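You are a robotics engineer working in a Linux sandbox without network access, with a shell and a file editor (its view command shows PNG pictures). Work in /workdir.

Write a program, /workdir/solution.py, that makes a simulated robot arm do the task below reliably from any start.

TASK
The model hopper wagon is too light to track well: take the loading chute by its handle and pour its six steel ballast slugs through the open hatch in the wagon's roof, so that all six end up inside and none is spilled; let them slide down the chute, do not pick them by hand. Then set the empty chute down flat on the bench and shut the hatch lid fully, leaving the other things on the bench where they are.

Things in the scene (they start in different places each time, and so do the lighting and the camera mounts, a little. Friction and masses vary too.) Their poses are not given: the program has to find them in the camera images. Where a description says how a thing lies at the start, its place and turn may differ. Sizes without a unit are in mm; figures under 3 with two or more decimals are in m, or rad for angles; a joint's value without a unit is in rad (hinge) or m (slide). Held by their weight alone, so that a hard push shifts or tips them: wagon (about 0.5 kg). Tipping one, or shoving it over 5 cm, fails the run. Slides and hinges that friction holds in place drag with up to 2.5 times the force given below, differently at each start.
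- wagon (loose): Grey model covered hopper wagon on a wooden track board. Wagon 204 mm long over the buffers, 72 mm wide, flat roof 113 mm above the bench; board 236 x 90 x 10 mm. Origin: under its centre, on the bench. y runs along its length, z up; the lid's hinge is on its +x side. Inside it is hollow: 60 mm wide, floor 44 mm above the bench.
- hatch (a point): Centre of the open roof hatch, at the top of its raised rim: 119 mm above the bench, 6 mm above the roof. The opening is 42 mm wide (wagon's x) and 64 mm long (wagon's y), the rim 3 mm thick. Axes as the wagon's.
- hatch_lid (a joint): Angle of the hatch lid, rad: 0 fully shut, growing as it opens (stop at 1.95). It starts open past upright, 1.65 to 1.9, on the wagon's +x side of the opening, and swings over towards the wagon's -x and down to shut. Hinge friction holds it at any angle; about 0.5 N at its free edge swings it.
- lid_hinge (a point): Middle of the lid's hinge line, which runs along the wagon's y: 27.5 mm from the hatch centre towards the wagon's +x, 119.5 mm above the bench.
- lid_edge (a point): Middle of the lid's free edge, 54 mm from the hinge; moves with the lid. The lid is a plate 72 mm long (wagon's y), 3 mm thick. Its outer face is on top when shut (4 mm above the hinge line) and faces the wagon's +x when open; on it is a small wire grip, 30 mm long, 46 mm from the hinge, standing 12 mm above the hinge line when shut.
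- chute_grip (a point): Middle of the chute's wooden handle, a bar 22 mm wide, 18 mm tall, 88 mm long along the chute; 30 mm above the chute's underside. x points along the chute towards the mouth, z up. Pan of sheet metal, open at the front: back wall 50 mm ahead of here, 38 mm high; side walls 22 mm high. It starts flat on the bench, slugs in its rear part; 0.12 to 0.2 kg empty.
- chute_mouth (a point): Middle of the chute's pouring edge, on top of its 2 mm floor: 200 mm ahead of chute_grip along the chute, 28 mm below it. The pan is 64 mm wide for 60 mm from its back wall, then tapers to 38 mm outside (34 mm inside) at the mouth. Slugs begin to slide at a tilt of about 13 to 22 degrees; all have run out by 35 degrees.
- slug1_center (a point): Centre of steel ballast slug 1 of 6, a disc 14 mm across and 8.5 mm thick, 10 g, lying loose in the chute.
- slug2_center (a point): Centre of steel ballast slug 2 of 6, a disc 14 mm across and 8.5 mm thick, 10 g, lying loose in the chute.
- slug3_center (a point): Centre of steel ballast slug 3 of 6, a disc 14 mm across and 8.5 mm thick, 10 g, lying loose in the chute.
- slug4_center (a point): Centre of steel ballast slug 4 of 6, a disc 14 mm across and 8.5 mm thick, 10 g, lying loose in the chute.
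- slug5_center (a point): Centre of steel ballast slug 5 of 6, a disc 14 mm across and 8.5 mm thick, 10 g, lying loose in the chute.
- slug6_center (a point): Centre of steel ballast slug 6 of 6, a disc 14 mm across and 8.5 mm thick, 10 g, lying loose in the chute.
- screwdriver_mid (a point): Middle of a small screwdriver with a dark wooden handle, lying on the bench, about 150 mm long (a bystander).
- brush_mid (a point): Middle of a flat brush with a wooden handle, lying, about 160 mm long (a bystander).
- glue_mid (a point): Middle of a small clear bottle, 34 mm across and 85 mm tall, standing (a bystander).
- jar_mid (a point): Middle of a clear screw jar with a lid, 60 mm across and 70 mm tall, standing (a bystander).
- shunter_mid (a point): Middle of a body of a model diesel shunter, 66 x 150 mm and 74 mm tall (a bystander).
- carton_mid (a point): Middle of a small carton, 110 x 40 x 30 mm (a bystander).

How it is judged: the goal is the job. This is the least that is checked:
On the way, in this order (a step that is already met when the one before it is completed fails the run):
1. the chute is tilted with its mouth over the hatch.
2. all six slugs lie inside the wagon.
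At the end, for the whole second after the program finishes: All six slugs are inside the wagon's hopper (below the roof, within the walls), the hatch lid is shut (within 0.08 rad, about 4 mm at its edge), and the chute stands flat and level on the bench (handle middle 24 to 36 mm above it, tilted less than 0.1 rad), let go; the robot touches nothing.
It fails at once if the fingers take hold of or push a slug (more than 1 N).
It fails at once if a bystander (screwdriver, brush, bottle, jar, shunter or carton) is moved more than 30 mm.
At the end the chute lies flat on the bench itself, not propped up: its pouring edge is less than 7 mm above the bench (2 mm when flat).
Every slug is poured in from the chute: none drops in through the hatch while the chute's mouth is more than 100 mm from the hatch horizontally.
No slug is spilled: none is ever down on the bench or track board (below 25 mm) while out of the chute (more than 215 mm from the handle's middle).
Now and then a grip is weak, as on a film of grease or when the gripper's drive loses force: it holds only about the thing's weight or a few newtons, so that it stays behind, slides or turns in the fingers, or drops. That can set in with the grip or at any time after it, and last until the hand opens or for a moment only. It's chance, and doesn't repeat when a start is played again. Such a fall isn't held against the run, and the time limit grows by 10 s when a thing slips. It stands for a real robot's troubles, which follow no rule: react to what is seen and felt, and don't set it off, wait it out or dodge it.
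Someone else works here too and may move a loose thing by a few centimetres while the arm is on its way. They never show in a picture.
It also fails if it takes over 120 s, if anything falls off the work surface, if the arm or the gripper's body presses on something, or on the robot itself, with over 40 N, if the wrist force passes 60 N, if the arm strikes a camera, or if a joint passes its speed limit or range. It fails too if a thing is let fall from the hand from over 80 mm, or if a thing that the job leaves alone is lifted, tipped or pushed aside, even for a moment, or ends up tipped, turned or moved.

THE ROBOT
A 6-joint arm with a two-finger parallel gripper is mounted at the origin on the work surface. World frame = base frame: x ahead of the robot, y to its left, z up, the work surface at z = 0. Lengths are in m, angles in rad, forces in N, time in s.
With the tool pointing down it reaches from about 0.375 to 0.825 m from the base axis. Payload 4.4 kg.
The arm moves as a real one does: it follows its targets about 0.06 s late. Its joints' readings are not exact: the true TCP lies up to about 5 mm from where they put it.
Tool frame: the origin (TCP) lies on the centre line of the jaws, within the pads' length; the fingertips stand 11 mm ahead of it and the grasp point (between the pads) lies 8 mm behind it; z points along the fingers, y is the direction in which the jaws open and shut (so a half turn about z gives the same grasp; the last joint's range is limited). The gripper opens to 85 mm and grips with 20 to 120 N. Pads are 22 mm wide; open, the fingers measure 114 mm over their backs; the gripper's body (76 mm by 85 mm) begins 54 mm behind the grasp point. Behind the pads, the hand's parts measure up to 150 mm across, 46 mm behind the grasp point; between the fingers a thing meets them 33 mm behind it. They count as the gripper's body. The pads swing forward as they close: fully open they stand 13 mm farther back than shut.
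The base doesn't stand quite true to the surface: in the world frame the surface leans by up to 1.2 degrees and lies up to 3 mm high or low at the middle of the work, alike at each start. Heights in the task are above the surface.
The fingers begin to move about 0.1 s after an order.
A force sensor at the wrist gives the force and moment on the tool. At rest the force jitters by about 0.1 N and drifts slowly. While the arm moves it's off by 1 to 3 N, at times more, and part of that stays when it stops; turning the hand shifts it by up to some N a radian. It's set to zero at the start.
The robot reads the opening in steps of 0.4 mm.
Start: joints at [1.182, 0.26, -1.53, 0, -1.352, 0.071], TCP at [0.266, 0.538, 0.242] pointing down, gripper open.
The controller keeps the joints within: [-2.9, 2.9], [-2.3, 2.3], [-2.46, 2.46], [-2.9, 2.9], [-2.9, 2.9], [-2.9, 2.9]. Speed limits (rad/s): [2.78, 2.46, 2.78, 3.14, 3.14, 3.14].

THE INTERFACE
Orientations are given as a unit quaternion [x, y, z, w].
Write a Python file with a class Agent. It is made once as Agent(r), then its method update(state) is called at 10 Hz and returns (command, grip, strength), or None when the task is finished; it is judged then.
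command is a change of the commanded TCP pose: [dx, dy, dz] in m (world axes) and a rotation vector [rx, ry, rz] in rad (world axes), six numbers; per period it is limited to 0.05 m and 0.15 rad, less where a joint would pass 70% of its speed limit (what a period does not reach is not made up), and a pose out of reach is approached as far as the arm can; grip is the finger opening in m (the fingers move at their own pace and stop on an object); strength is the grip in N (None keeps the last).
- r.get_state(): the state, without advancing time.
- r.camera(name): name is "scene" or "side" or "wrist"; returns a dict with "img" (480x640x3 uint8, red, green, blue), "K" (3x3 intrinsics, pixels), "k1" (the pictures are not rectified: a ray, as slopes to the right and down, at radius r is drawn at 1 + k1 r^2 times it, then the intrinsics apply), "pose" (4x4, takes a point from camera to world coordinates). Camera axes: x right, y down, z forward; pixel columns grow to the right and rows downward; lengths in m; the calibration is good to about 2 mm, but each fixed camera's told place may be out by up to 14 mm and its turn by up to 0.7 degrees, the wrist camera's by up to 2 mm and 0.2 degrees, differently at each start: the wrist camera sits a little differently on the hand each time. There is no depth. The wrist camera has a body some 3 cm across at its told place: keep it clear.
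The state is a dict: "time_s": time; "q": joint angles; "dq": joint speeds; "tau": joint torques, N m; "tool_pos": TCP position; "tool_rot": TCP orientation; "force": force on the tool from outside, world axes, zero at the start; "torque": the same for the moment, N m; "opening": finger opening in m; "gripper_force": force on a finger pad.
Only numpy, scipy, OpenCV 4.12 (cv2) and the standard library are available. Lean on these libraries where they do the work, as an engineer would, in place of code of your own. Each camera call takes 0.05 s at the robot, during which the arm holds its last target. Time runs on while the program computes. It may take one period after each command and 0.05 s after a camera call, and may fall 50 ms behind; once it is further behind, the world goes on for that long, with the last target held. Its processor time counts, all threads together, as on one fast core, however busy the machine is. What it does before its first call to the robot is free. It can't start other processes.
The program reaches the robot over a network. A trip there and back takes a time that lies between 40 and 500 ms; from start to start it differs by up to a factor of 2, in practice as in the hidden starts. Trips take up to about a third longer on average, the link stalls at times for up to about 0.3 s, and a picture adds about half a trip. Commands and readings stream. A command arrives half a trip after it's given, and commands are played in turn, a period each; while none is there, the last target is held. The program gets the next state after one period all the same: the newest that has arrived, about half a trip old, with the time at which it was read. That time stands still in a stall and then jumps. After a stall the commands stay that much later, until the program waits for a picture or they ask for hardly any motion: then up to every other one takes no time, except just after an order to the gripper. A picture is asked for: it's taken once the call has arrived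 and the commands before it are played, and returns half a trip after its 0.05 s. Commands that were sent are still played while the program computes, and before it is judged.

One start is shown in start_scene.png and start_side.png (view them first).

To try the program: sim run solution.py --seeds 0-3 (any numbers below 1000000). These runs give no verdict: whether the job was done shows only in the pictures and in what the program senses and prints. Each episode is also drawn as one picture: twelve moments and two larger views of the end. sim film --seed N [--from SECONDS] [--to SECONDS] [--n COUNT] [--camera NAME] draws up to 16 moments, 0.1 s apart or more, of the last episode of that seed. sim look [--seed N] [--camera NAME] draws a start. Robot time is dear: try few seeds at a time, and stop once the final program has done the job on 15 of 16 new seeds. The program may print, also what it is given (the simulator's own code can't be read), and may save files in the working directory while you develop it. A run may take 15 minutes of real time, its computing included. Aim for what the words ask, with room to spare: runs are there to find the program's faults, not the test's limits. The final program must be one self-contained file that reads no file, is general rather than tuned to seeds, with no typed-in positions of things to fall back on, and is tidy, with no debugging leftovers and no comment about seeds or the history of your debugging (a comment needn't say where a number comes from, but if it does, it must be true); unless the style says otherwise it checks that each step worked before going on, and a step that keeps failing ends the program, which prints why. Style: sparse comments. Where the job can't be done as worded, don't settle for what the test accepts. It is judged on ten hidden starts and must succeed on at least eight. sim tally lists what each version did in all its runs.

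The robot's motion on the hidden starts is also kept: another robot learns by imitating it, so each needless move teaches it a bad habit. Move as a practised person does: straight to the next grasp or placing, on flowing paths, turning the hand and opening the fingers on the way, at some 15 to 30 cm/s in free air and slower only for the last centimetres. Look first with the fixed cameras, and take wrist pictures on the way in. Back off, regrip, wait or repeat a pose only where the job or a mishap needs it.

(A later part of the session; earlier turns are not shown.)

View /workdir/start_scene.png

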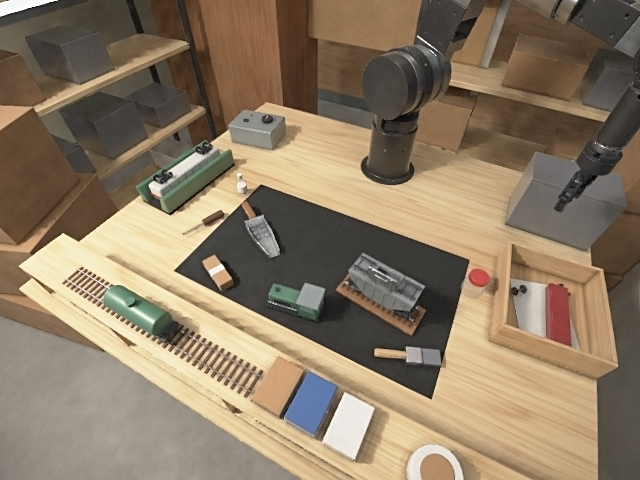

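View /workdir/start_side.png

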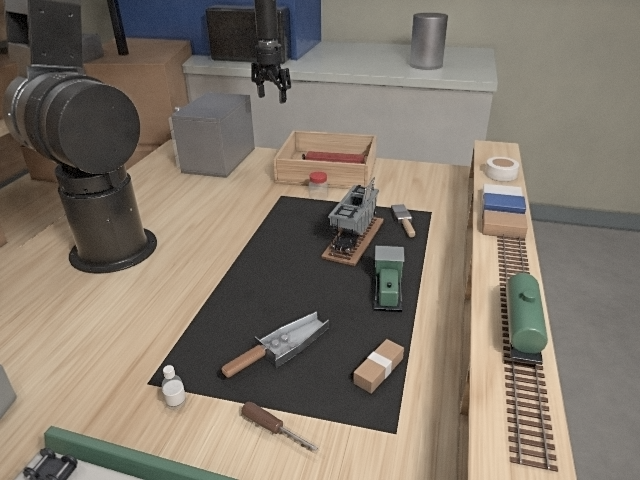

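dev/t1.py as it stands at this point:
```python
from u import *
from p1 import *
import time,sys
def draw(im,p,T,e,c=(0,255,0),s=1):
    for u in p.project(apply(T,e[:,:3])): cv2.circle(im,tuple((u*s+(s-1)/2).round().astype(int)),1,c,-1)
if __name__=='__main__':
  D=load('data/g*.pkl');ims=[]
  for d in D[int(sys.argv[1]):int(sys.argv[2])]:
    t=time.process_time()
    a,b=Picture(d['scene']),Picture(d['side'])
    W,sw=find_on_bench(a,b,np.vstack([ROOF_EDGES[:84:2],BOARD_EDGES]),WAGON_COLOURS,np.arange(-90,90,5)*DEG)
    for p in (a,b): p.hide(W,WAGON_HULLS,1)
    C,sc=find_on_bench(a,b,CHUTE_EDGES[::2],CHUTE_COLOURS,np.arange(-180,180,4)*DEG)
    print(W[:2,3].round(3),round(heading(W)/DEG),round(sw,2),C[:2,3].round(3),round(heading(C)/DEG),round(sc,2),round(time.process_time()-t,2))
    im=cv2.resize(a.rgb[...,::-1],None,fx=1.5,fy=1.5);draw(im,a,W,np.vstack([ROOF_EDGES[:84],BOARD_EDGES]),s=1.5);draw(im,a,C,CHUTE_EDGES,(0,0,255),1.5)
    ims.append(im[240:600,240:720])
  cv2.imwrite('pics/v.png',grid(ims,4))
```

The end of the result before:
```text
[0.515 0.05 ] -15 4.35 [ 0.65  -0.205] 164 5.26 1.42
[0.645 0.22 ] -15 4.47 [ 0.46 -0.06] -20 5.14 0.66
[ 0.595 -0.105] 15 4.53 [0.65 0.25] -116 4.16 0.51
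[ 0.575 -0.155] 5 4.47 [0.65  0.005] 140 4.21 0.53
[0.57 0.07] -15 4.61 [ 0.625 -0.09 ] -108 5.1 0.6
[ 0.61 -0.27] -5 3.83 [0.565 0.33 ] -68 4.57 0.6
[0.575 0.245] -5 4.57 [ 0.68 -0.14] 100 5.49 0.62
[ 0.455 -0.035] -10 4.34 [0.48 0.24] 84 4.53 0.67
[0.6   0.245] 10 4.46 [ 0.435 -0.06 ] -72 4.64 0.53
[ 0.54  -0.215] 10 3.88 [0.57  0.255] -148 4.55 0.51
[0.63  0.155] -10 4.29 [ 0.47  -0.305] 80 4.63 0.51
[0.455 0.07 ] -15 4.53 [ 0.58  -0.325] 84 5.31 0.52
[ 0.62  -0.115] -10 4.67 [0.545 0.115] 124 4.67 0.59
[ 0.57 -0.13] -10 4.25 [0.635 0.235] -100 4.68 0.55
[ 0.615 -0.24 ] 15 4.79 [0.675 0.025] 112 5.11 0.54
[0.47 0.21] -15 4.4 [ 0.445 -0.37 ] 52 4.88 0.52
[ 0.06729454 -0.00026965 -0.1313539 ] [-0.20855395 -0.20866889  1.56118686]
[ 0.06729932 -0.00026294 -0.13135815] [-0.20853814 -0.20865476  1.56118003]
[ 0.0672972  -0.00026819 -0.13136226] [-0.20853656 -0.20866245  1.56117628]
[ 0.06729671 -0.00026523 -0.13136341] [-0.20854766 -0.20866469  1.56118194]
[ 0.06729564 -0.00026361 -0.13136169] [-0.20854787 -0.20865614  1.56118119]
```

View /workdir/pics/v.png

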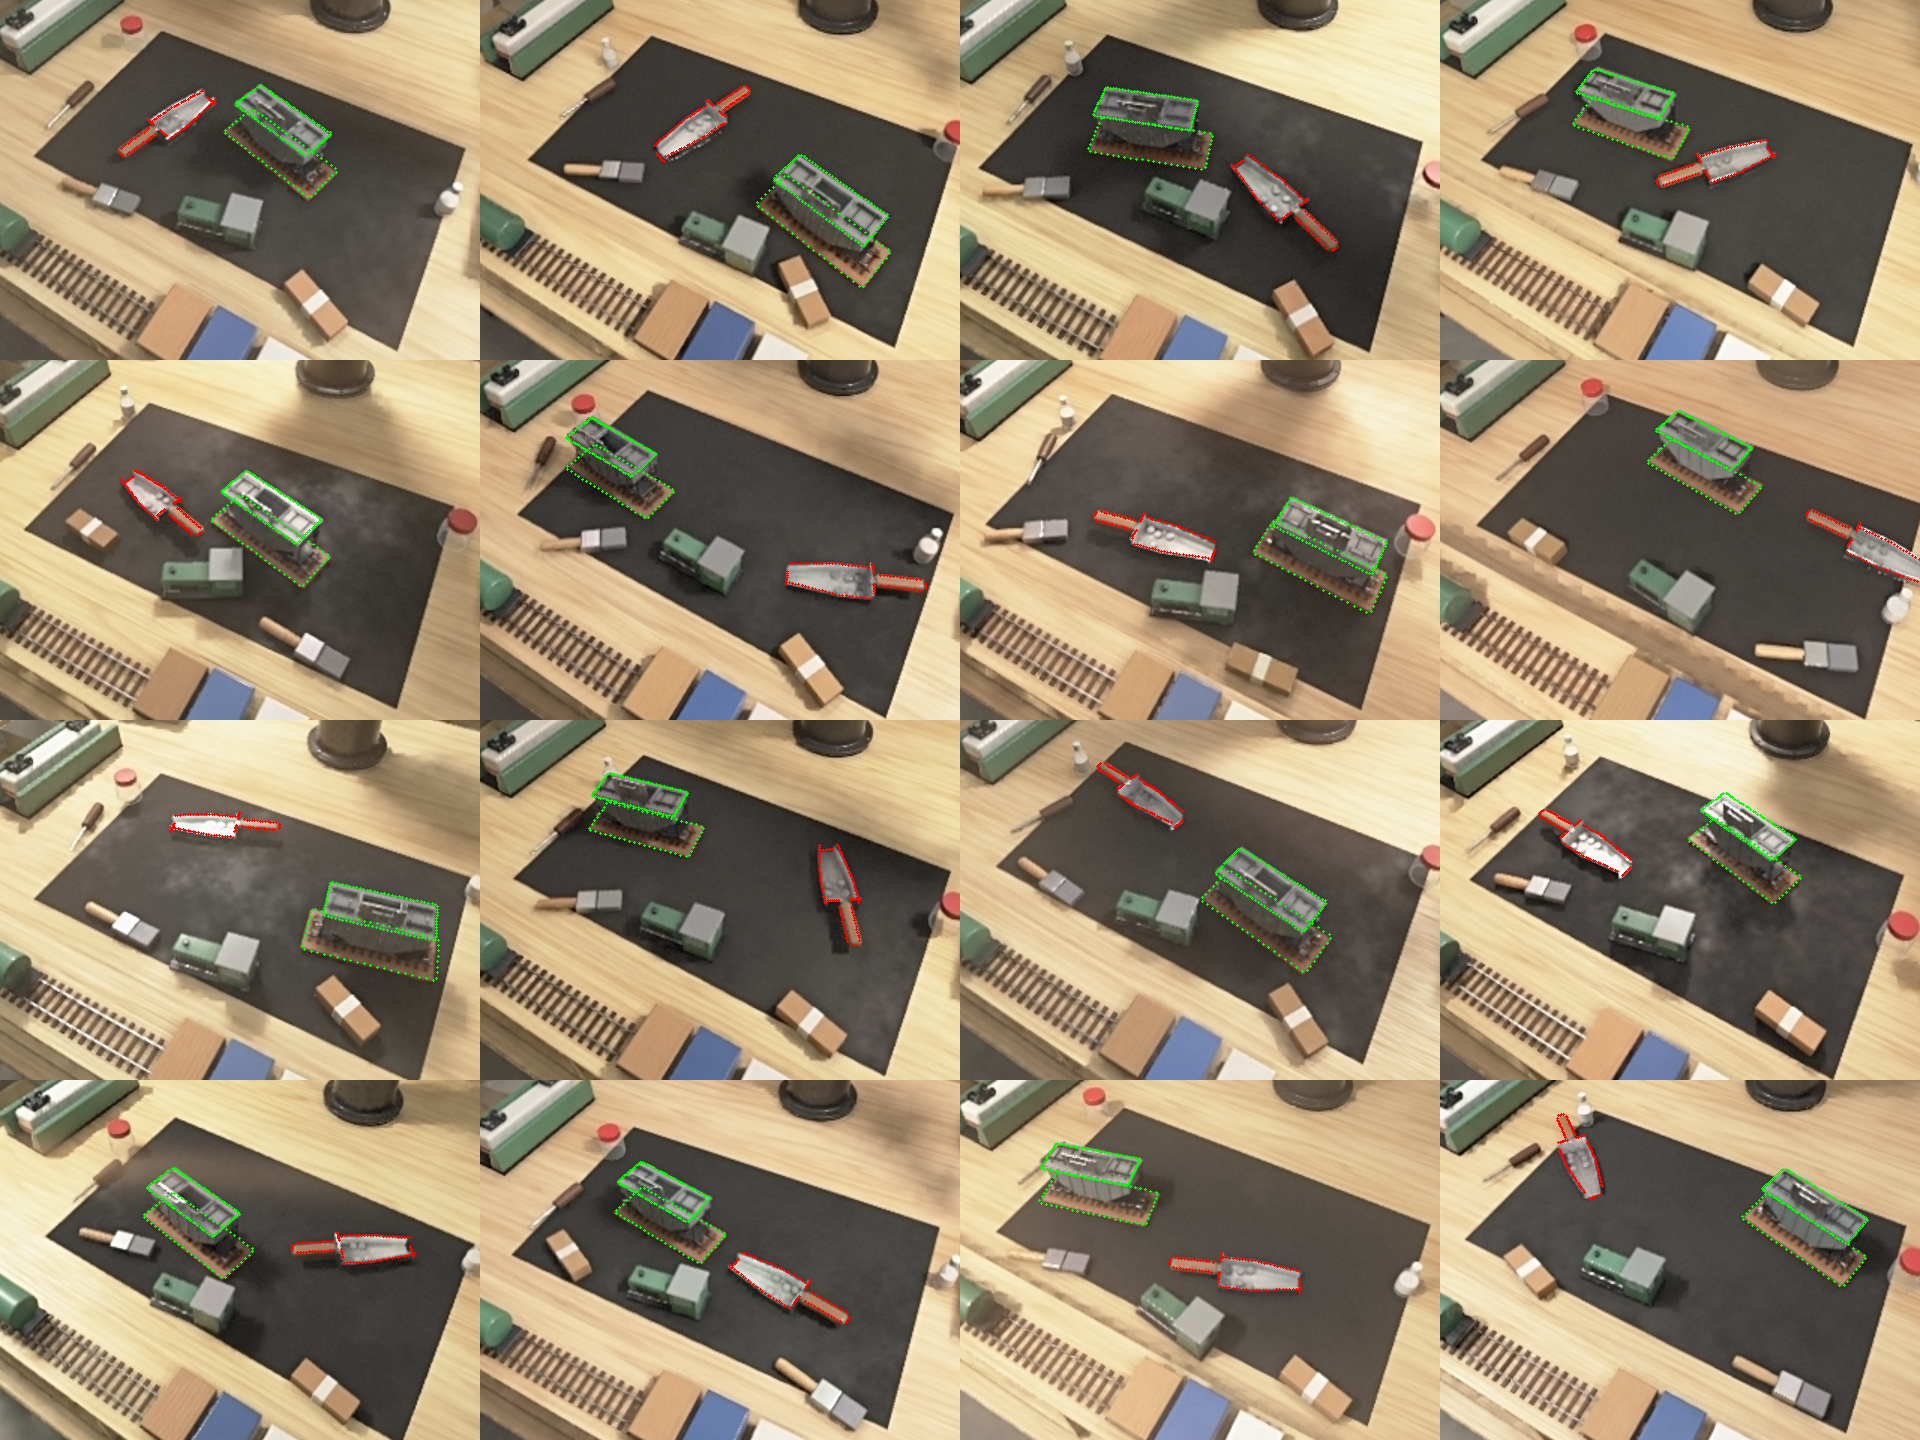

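```bash
cd /workdir; cat > dev/t2.py <<'E'
from t1 import *
log,pics=pickle.load(open('data/e0.pkl','rb'));ims=[]
for k,c in enumerate(pics):
    t=time.process_time();p=Picture(c)
    G,E=(frame([.50,.08,0],-.1),WAGON_EDGES) if k<6 else (frame([.63,-.23,0],2.7),CHUTE_EDGES)
    T,sh,n=locate(p,G,E)
    print(k,(apply(T,[0,0,.119] if k<6 else [0,0,.03])*1000).round(1),Rotation.from_matrix(T[:3,:3]).as_euler('ZYX',degrees=True).round(2),round(sh,2),n,round(time.process_time()-t,3))
    im=p.rgb[...,::-1].copy();draw(im,p,T,E);ims.append(im)
cv2.imwrite('pics/v.png',grid(ims,3))
E
python3 dev/t2.py
```

View /workdir/pics/v.png

```text
0 [529.   46.9 118.3] [-16.9    0.07  -0.19] 0.66 126 0.111
1 [528.1  48.1 113.7] [-17.15  -0.77   0.6 ] 0.88 168 0.08
2 [528.4  45.4 117.5] [-17.17  -0.77   0.2 ] 0.73 141 0.096
3 [528.7  47.3 116.9] [-17.08  -0.02  -0.6 ] 0.77 148 0.059
4 [527.   48.9 114.5] [-17.12  -0.16  -0.65] 0.67 92 0.061
5 [527.9  47.4 118.2] [-17.38  -1.85   0.1 ] 0.81 156 0.063
6 [ 662.  -206.3   29.8] [ 1.6515e+02  1.1000e-01 -4.4000e-01] 0.78 78 0.068
7 [ 663.7 -207.2   35.8] [ 1.6492e+02  1.4000e+00 -3.0000e-02] 0.93 93 0.07
8 [ 660.6 -207.6   30.6] [165.17  -0.23  -0.27] 0.63 63 0.066
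```

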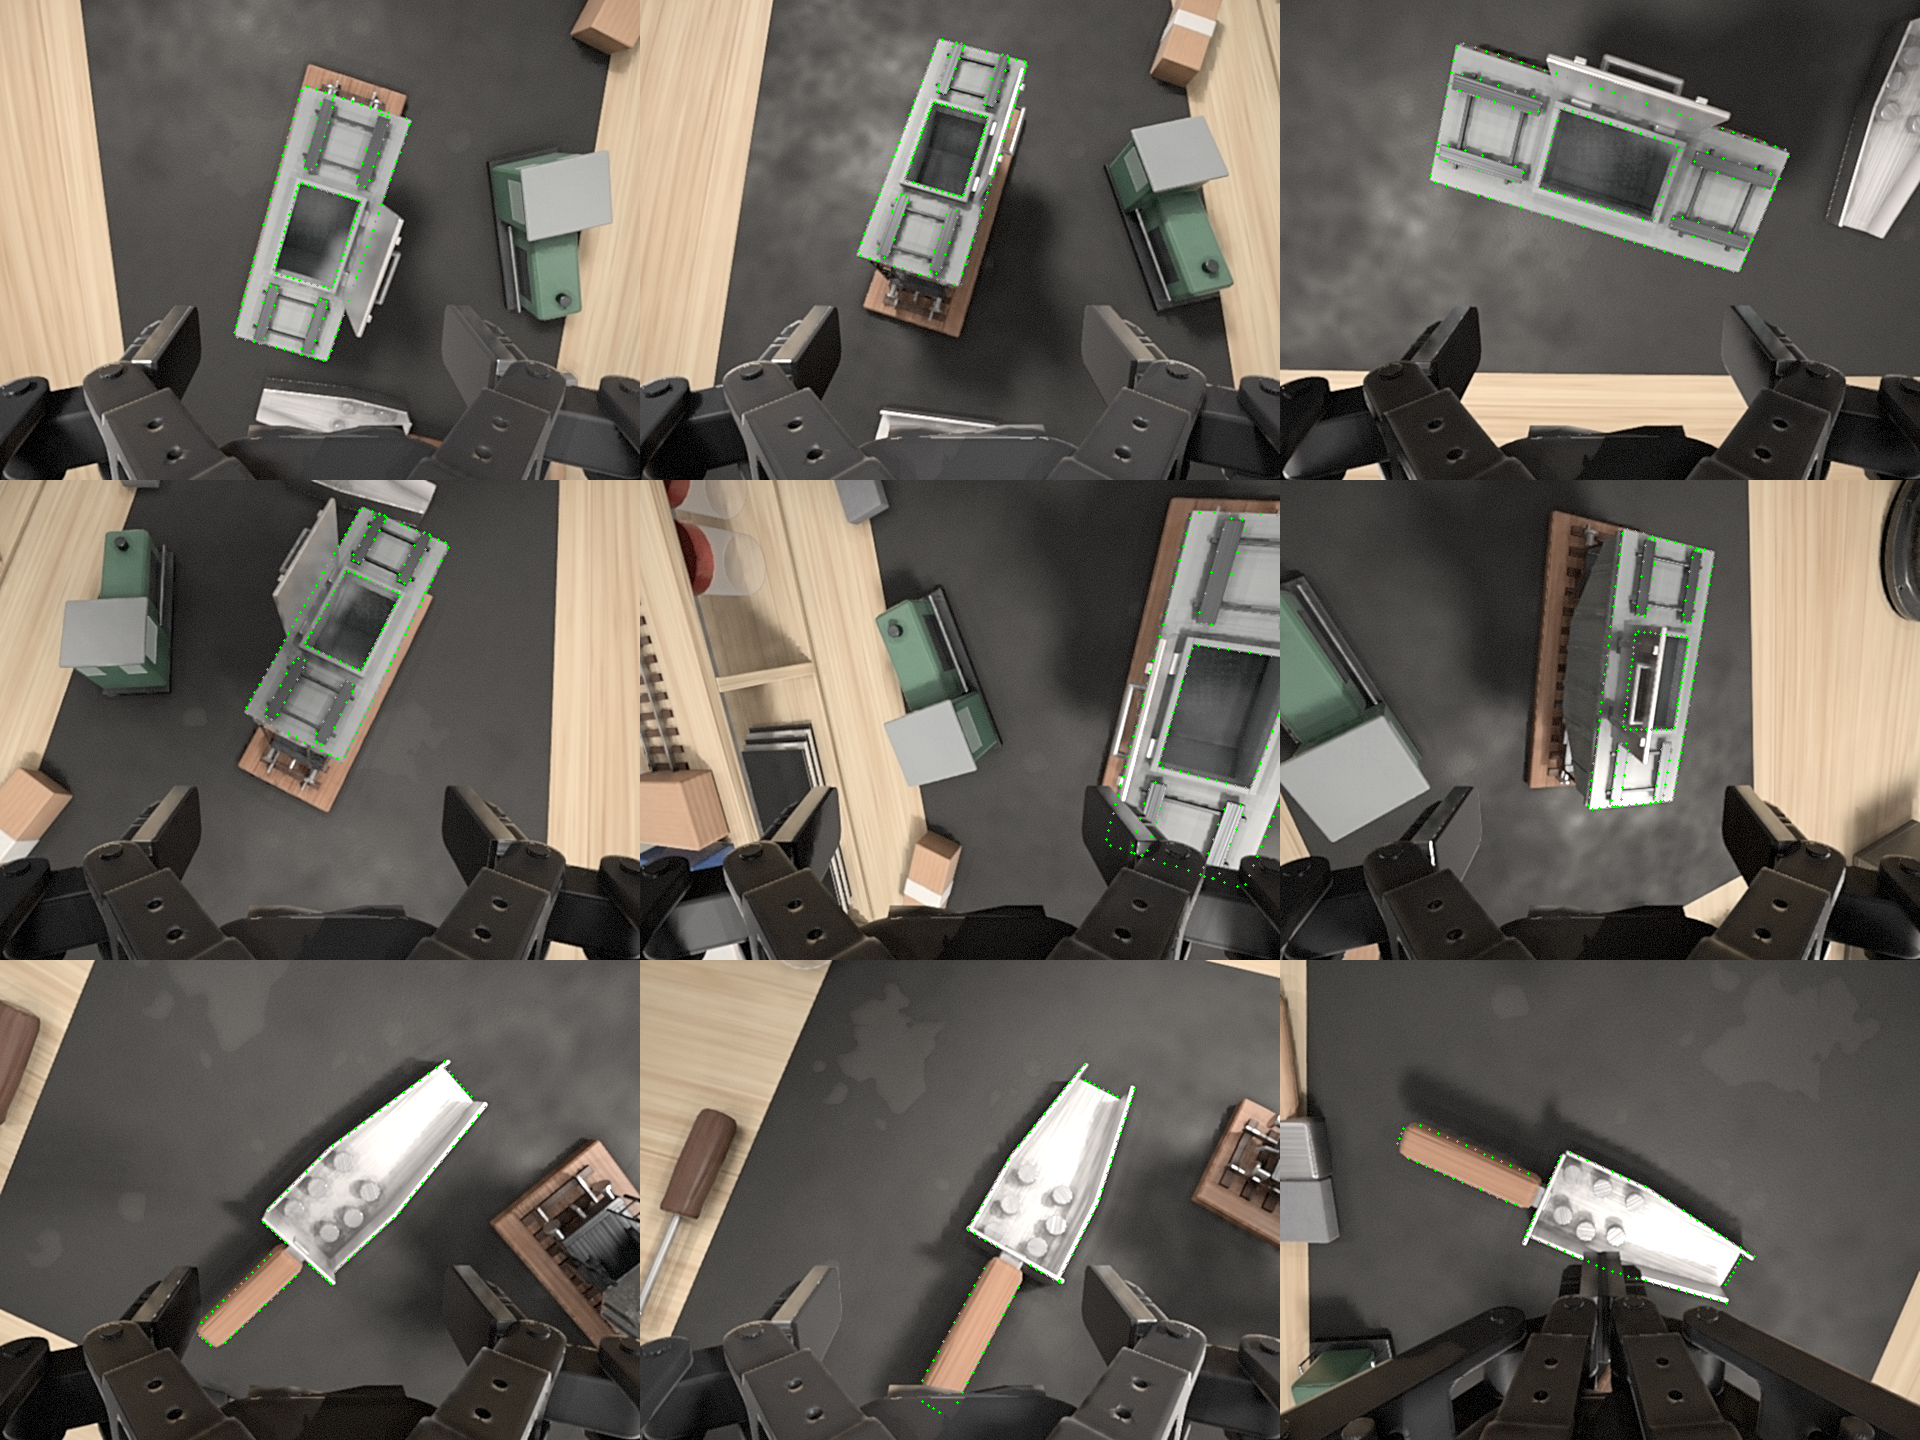

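```bash
cd /workdir; cat > dev/t3.py <<'E'
from t1 import *
log,pics=pickle.load(open('data/e0.pkl','rb'));ims=[]
for k in (0,2,6,7):
    p=Picture(pics[k])
    G,E=(frame([.50,.08,0],-.1),WAGON_EDGES) if k<6 else (frame([.63,-.23,0],2.7),CHUTE_EDGES)
    T,sh,n=locate(p,G,E)
    im=cv2.resize(p.rgb[...,::-1],None,fx=3,fy=3,interpolation=cv2.INTER_CUBIC);draw(im,p,T,E,(0,0,255),3)
    c=(p.project(apply(T,E[:,:3])).mean(0)*3).astype(int);ims.append(cv2.getRectSubPix(im,(1000,1000),tuple(map(float,c))))
cv2.imwrite('pics/v.png',grid(ims,2))
E
python3 dev/t3.py
```

View /workdir/pics/v.png

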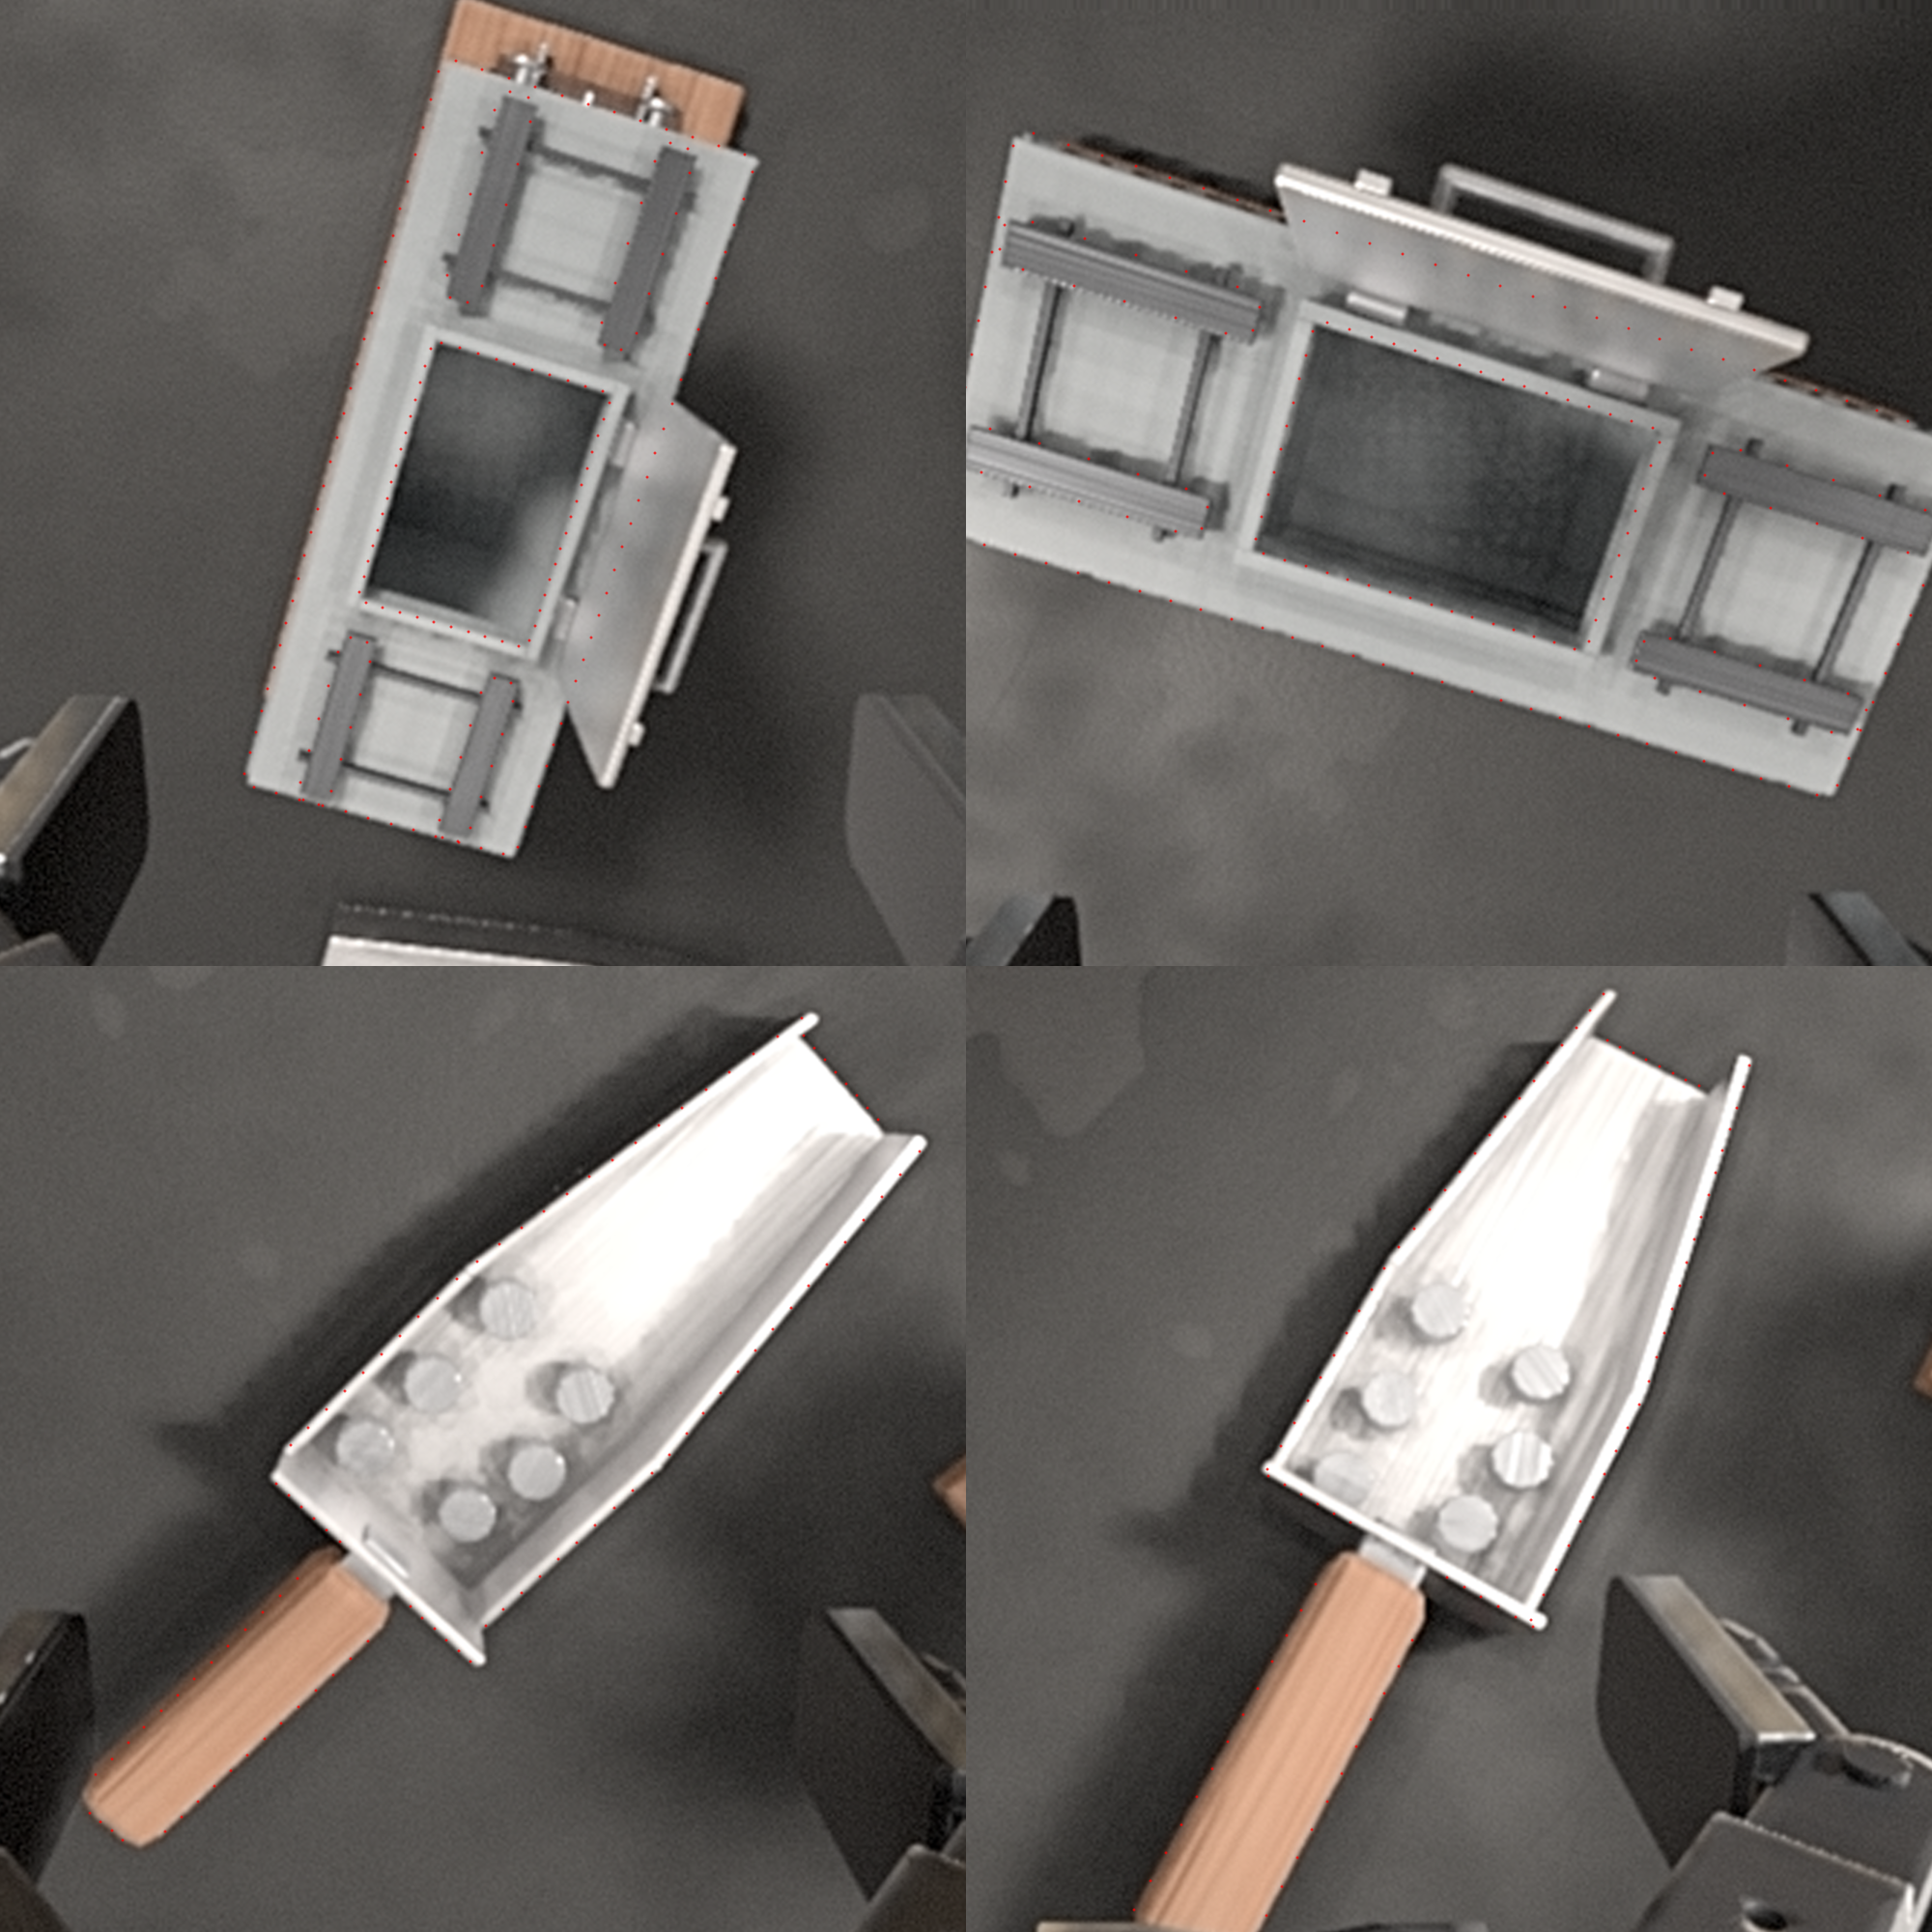

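```bash
cd /workdir; cat > dev/cal.py <<'E'
from t1 import *
np.set_printoptions(precision=2,suppress=True,linewidth=200)
def wag(d):
    return np.vstack([outline(rectangle(-36,36,-90,90),113)*1]+[outline(rectangle(x-4,x+4,y-22.5,y+22.5)[::-1],118,weight=.6,step=9) for x in (-18,18) for y in (-64.5,64.5)]+[HATCH_EDGES])
W0=wag(0)
def wmodel(d):
    E=W0.copy();P=E[:,:3]*1000;roof=np.isclose(P[:,2],113);wk=np.isclose(P[:,2],118)
    P[roof,0]*=d[0]/36;P[roof,1]*=d[1]/90
    P[wk,0]=np.sign(P[wk,0])*(d[2]+(abs(P[wk,0])-14)/8*(d[3]-d[2]));P[wk,1]=np.sign(P[wk,1])*(d[4]+(abs(P[wk,1])-42)/45*(d[5]-d[4]));P[wk,2]=d[6]
    E[:,:3]=P/1000;return E
def calib(ps,Ts,model,d0,sd):
    d=np.array(d0,float);n=len(d)
    for reach in (4,3,2,2,2):
        obs=[];E=model(d)
        for p,T in zip(ps,Ts):
            uv,nm,st,seen=p.edge_profiles(T,E,reach+1);k=st[:,1:-1].argmax(1)+1;i=np.arange(len(k));a,b,c=st[i,k-1],st[i,k],st[i,k+1]
            ok=seen&(b>.04)&(b>=np.maximum(a,c));obs.append((uv+(k-reach-1+.5*(c-a)/(2*b-a-c+1e-6))[:,None]*nm,nm,ok))
        def P(T,x): return T@frame(x[:3]/1000,*(x[3:]/100))
        def f(x):
            E=model(x[:n]);r=[(x[:n]-d0)/sd]
            for j,(p,T,(t,nm,ok)) in enumerate(zip(ps,Ts,obs)):
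                r.append((((p.project(apply(P(T,x[n+1+6*j:n+7+6*j]),E[:,:3]))-t)*nm).sum(1)-x[n])[ok])
            return np.concatenate(r)
        r=least_squares(f,np.r_[d,np.zeros(1+6*len(ps))],loss='cauchy',f_scale=.5,max_nfev=20);d=r.x[:n];Ts=[P(T,r.x[n+1+6*j:n+7+6*j]) for j,T in enumerate(Ts)]
        print(d,'bias',r.x[n].round(2),np.median(abs(r.fun)).round(3))
    for T in Ts[:12]: print(T[:3,3]*1000,Rotation.from_matrix(T[:3,:3]).as_euler('ZYX',degrees=True),apply(T,[0,0,.119])*1000)
if __name__=='__main__':
  log,pics=pickle.load(open('data/e0.pkl','rb'))
  ps=[Picture(c) for c in pics[:6]];Ts=[locate(p,frame([.50,.08,0],-.1),WAGON_EDGES)[0] for p in ps]
  calib(ps,Ts,wmodel,[36,90,14,22,42,87,118],5)
E
python3 dev/cal.py
```

```text
[ 35.22  90.14  13.44  22.77  41.01  87.02 116.06] bias 0.35 0.182
[ 35.1   89.96  13.46  22.72  40.84  86.86 116.32] bias 0.4 0.189
[ 35.05  89.97  13.33  22.78  40.9   86.92 116.12] bias 0.41 0.181
[ 35.04  89.98  13.38  22.78  40.9   86.91 116.15] bias 0.41 0.185
[ 35.05  89.99  13.34  22.79  40.91  86.92 116.14] bias 0.41 0.188
[531.35  44.64  -2.08] [-17.01  -1.05  -0.69] [529.69  46.64 116.9 ]
[529.64  46.19  -3.14] [-16.94  -0.85  -0.34] [528.16  47.39 115.85]
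[528.57  45.48  -1.7 ] [-17.    -0.28  -0.02] [528.02  45.7  117.3 ]
[531.27  45.93  -1.33] [-16.85  -1.41  -0.39] [528.7   47.54 117.63]
[529.59  47.23  -2.81] [-16.93  -1.2   -0.27] [527.36  48.49 116.16]
[530.51  46.01  -0.58] [-17.08  -1.38  -0.37] [527.99  47.59 118.38]
```

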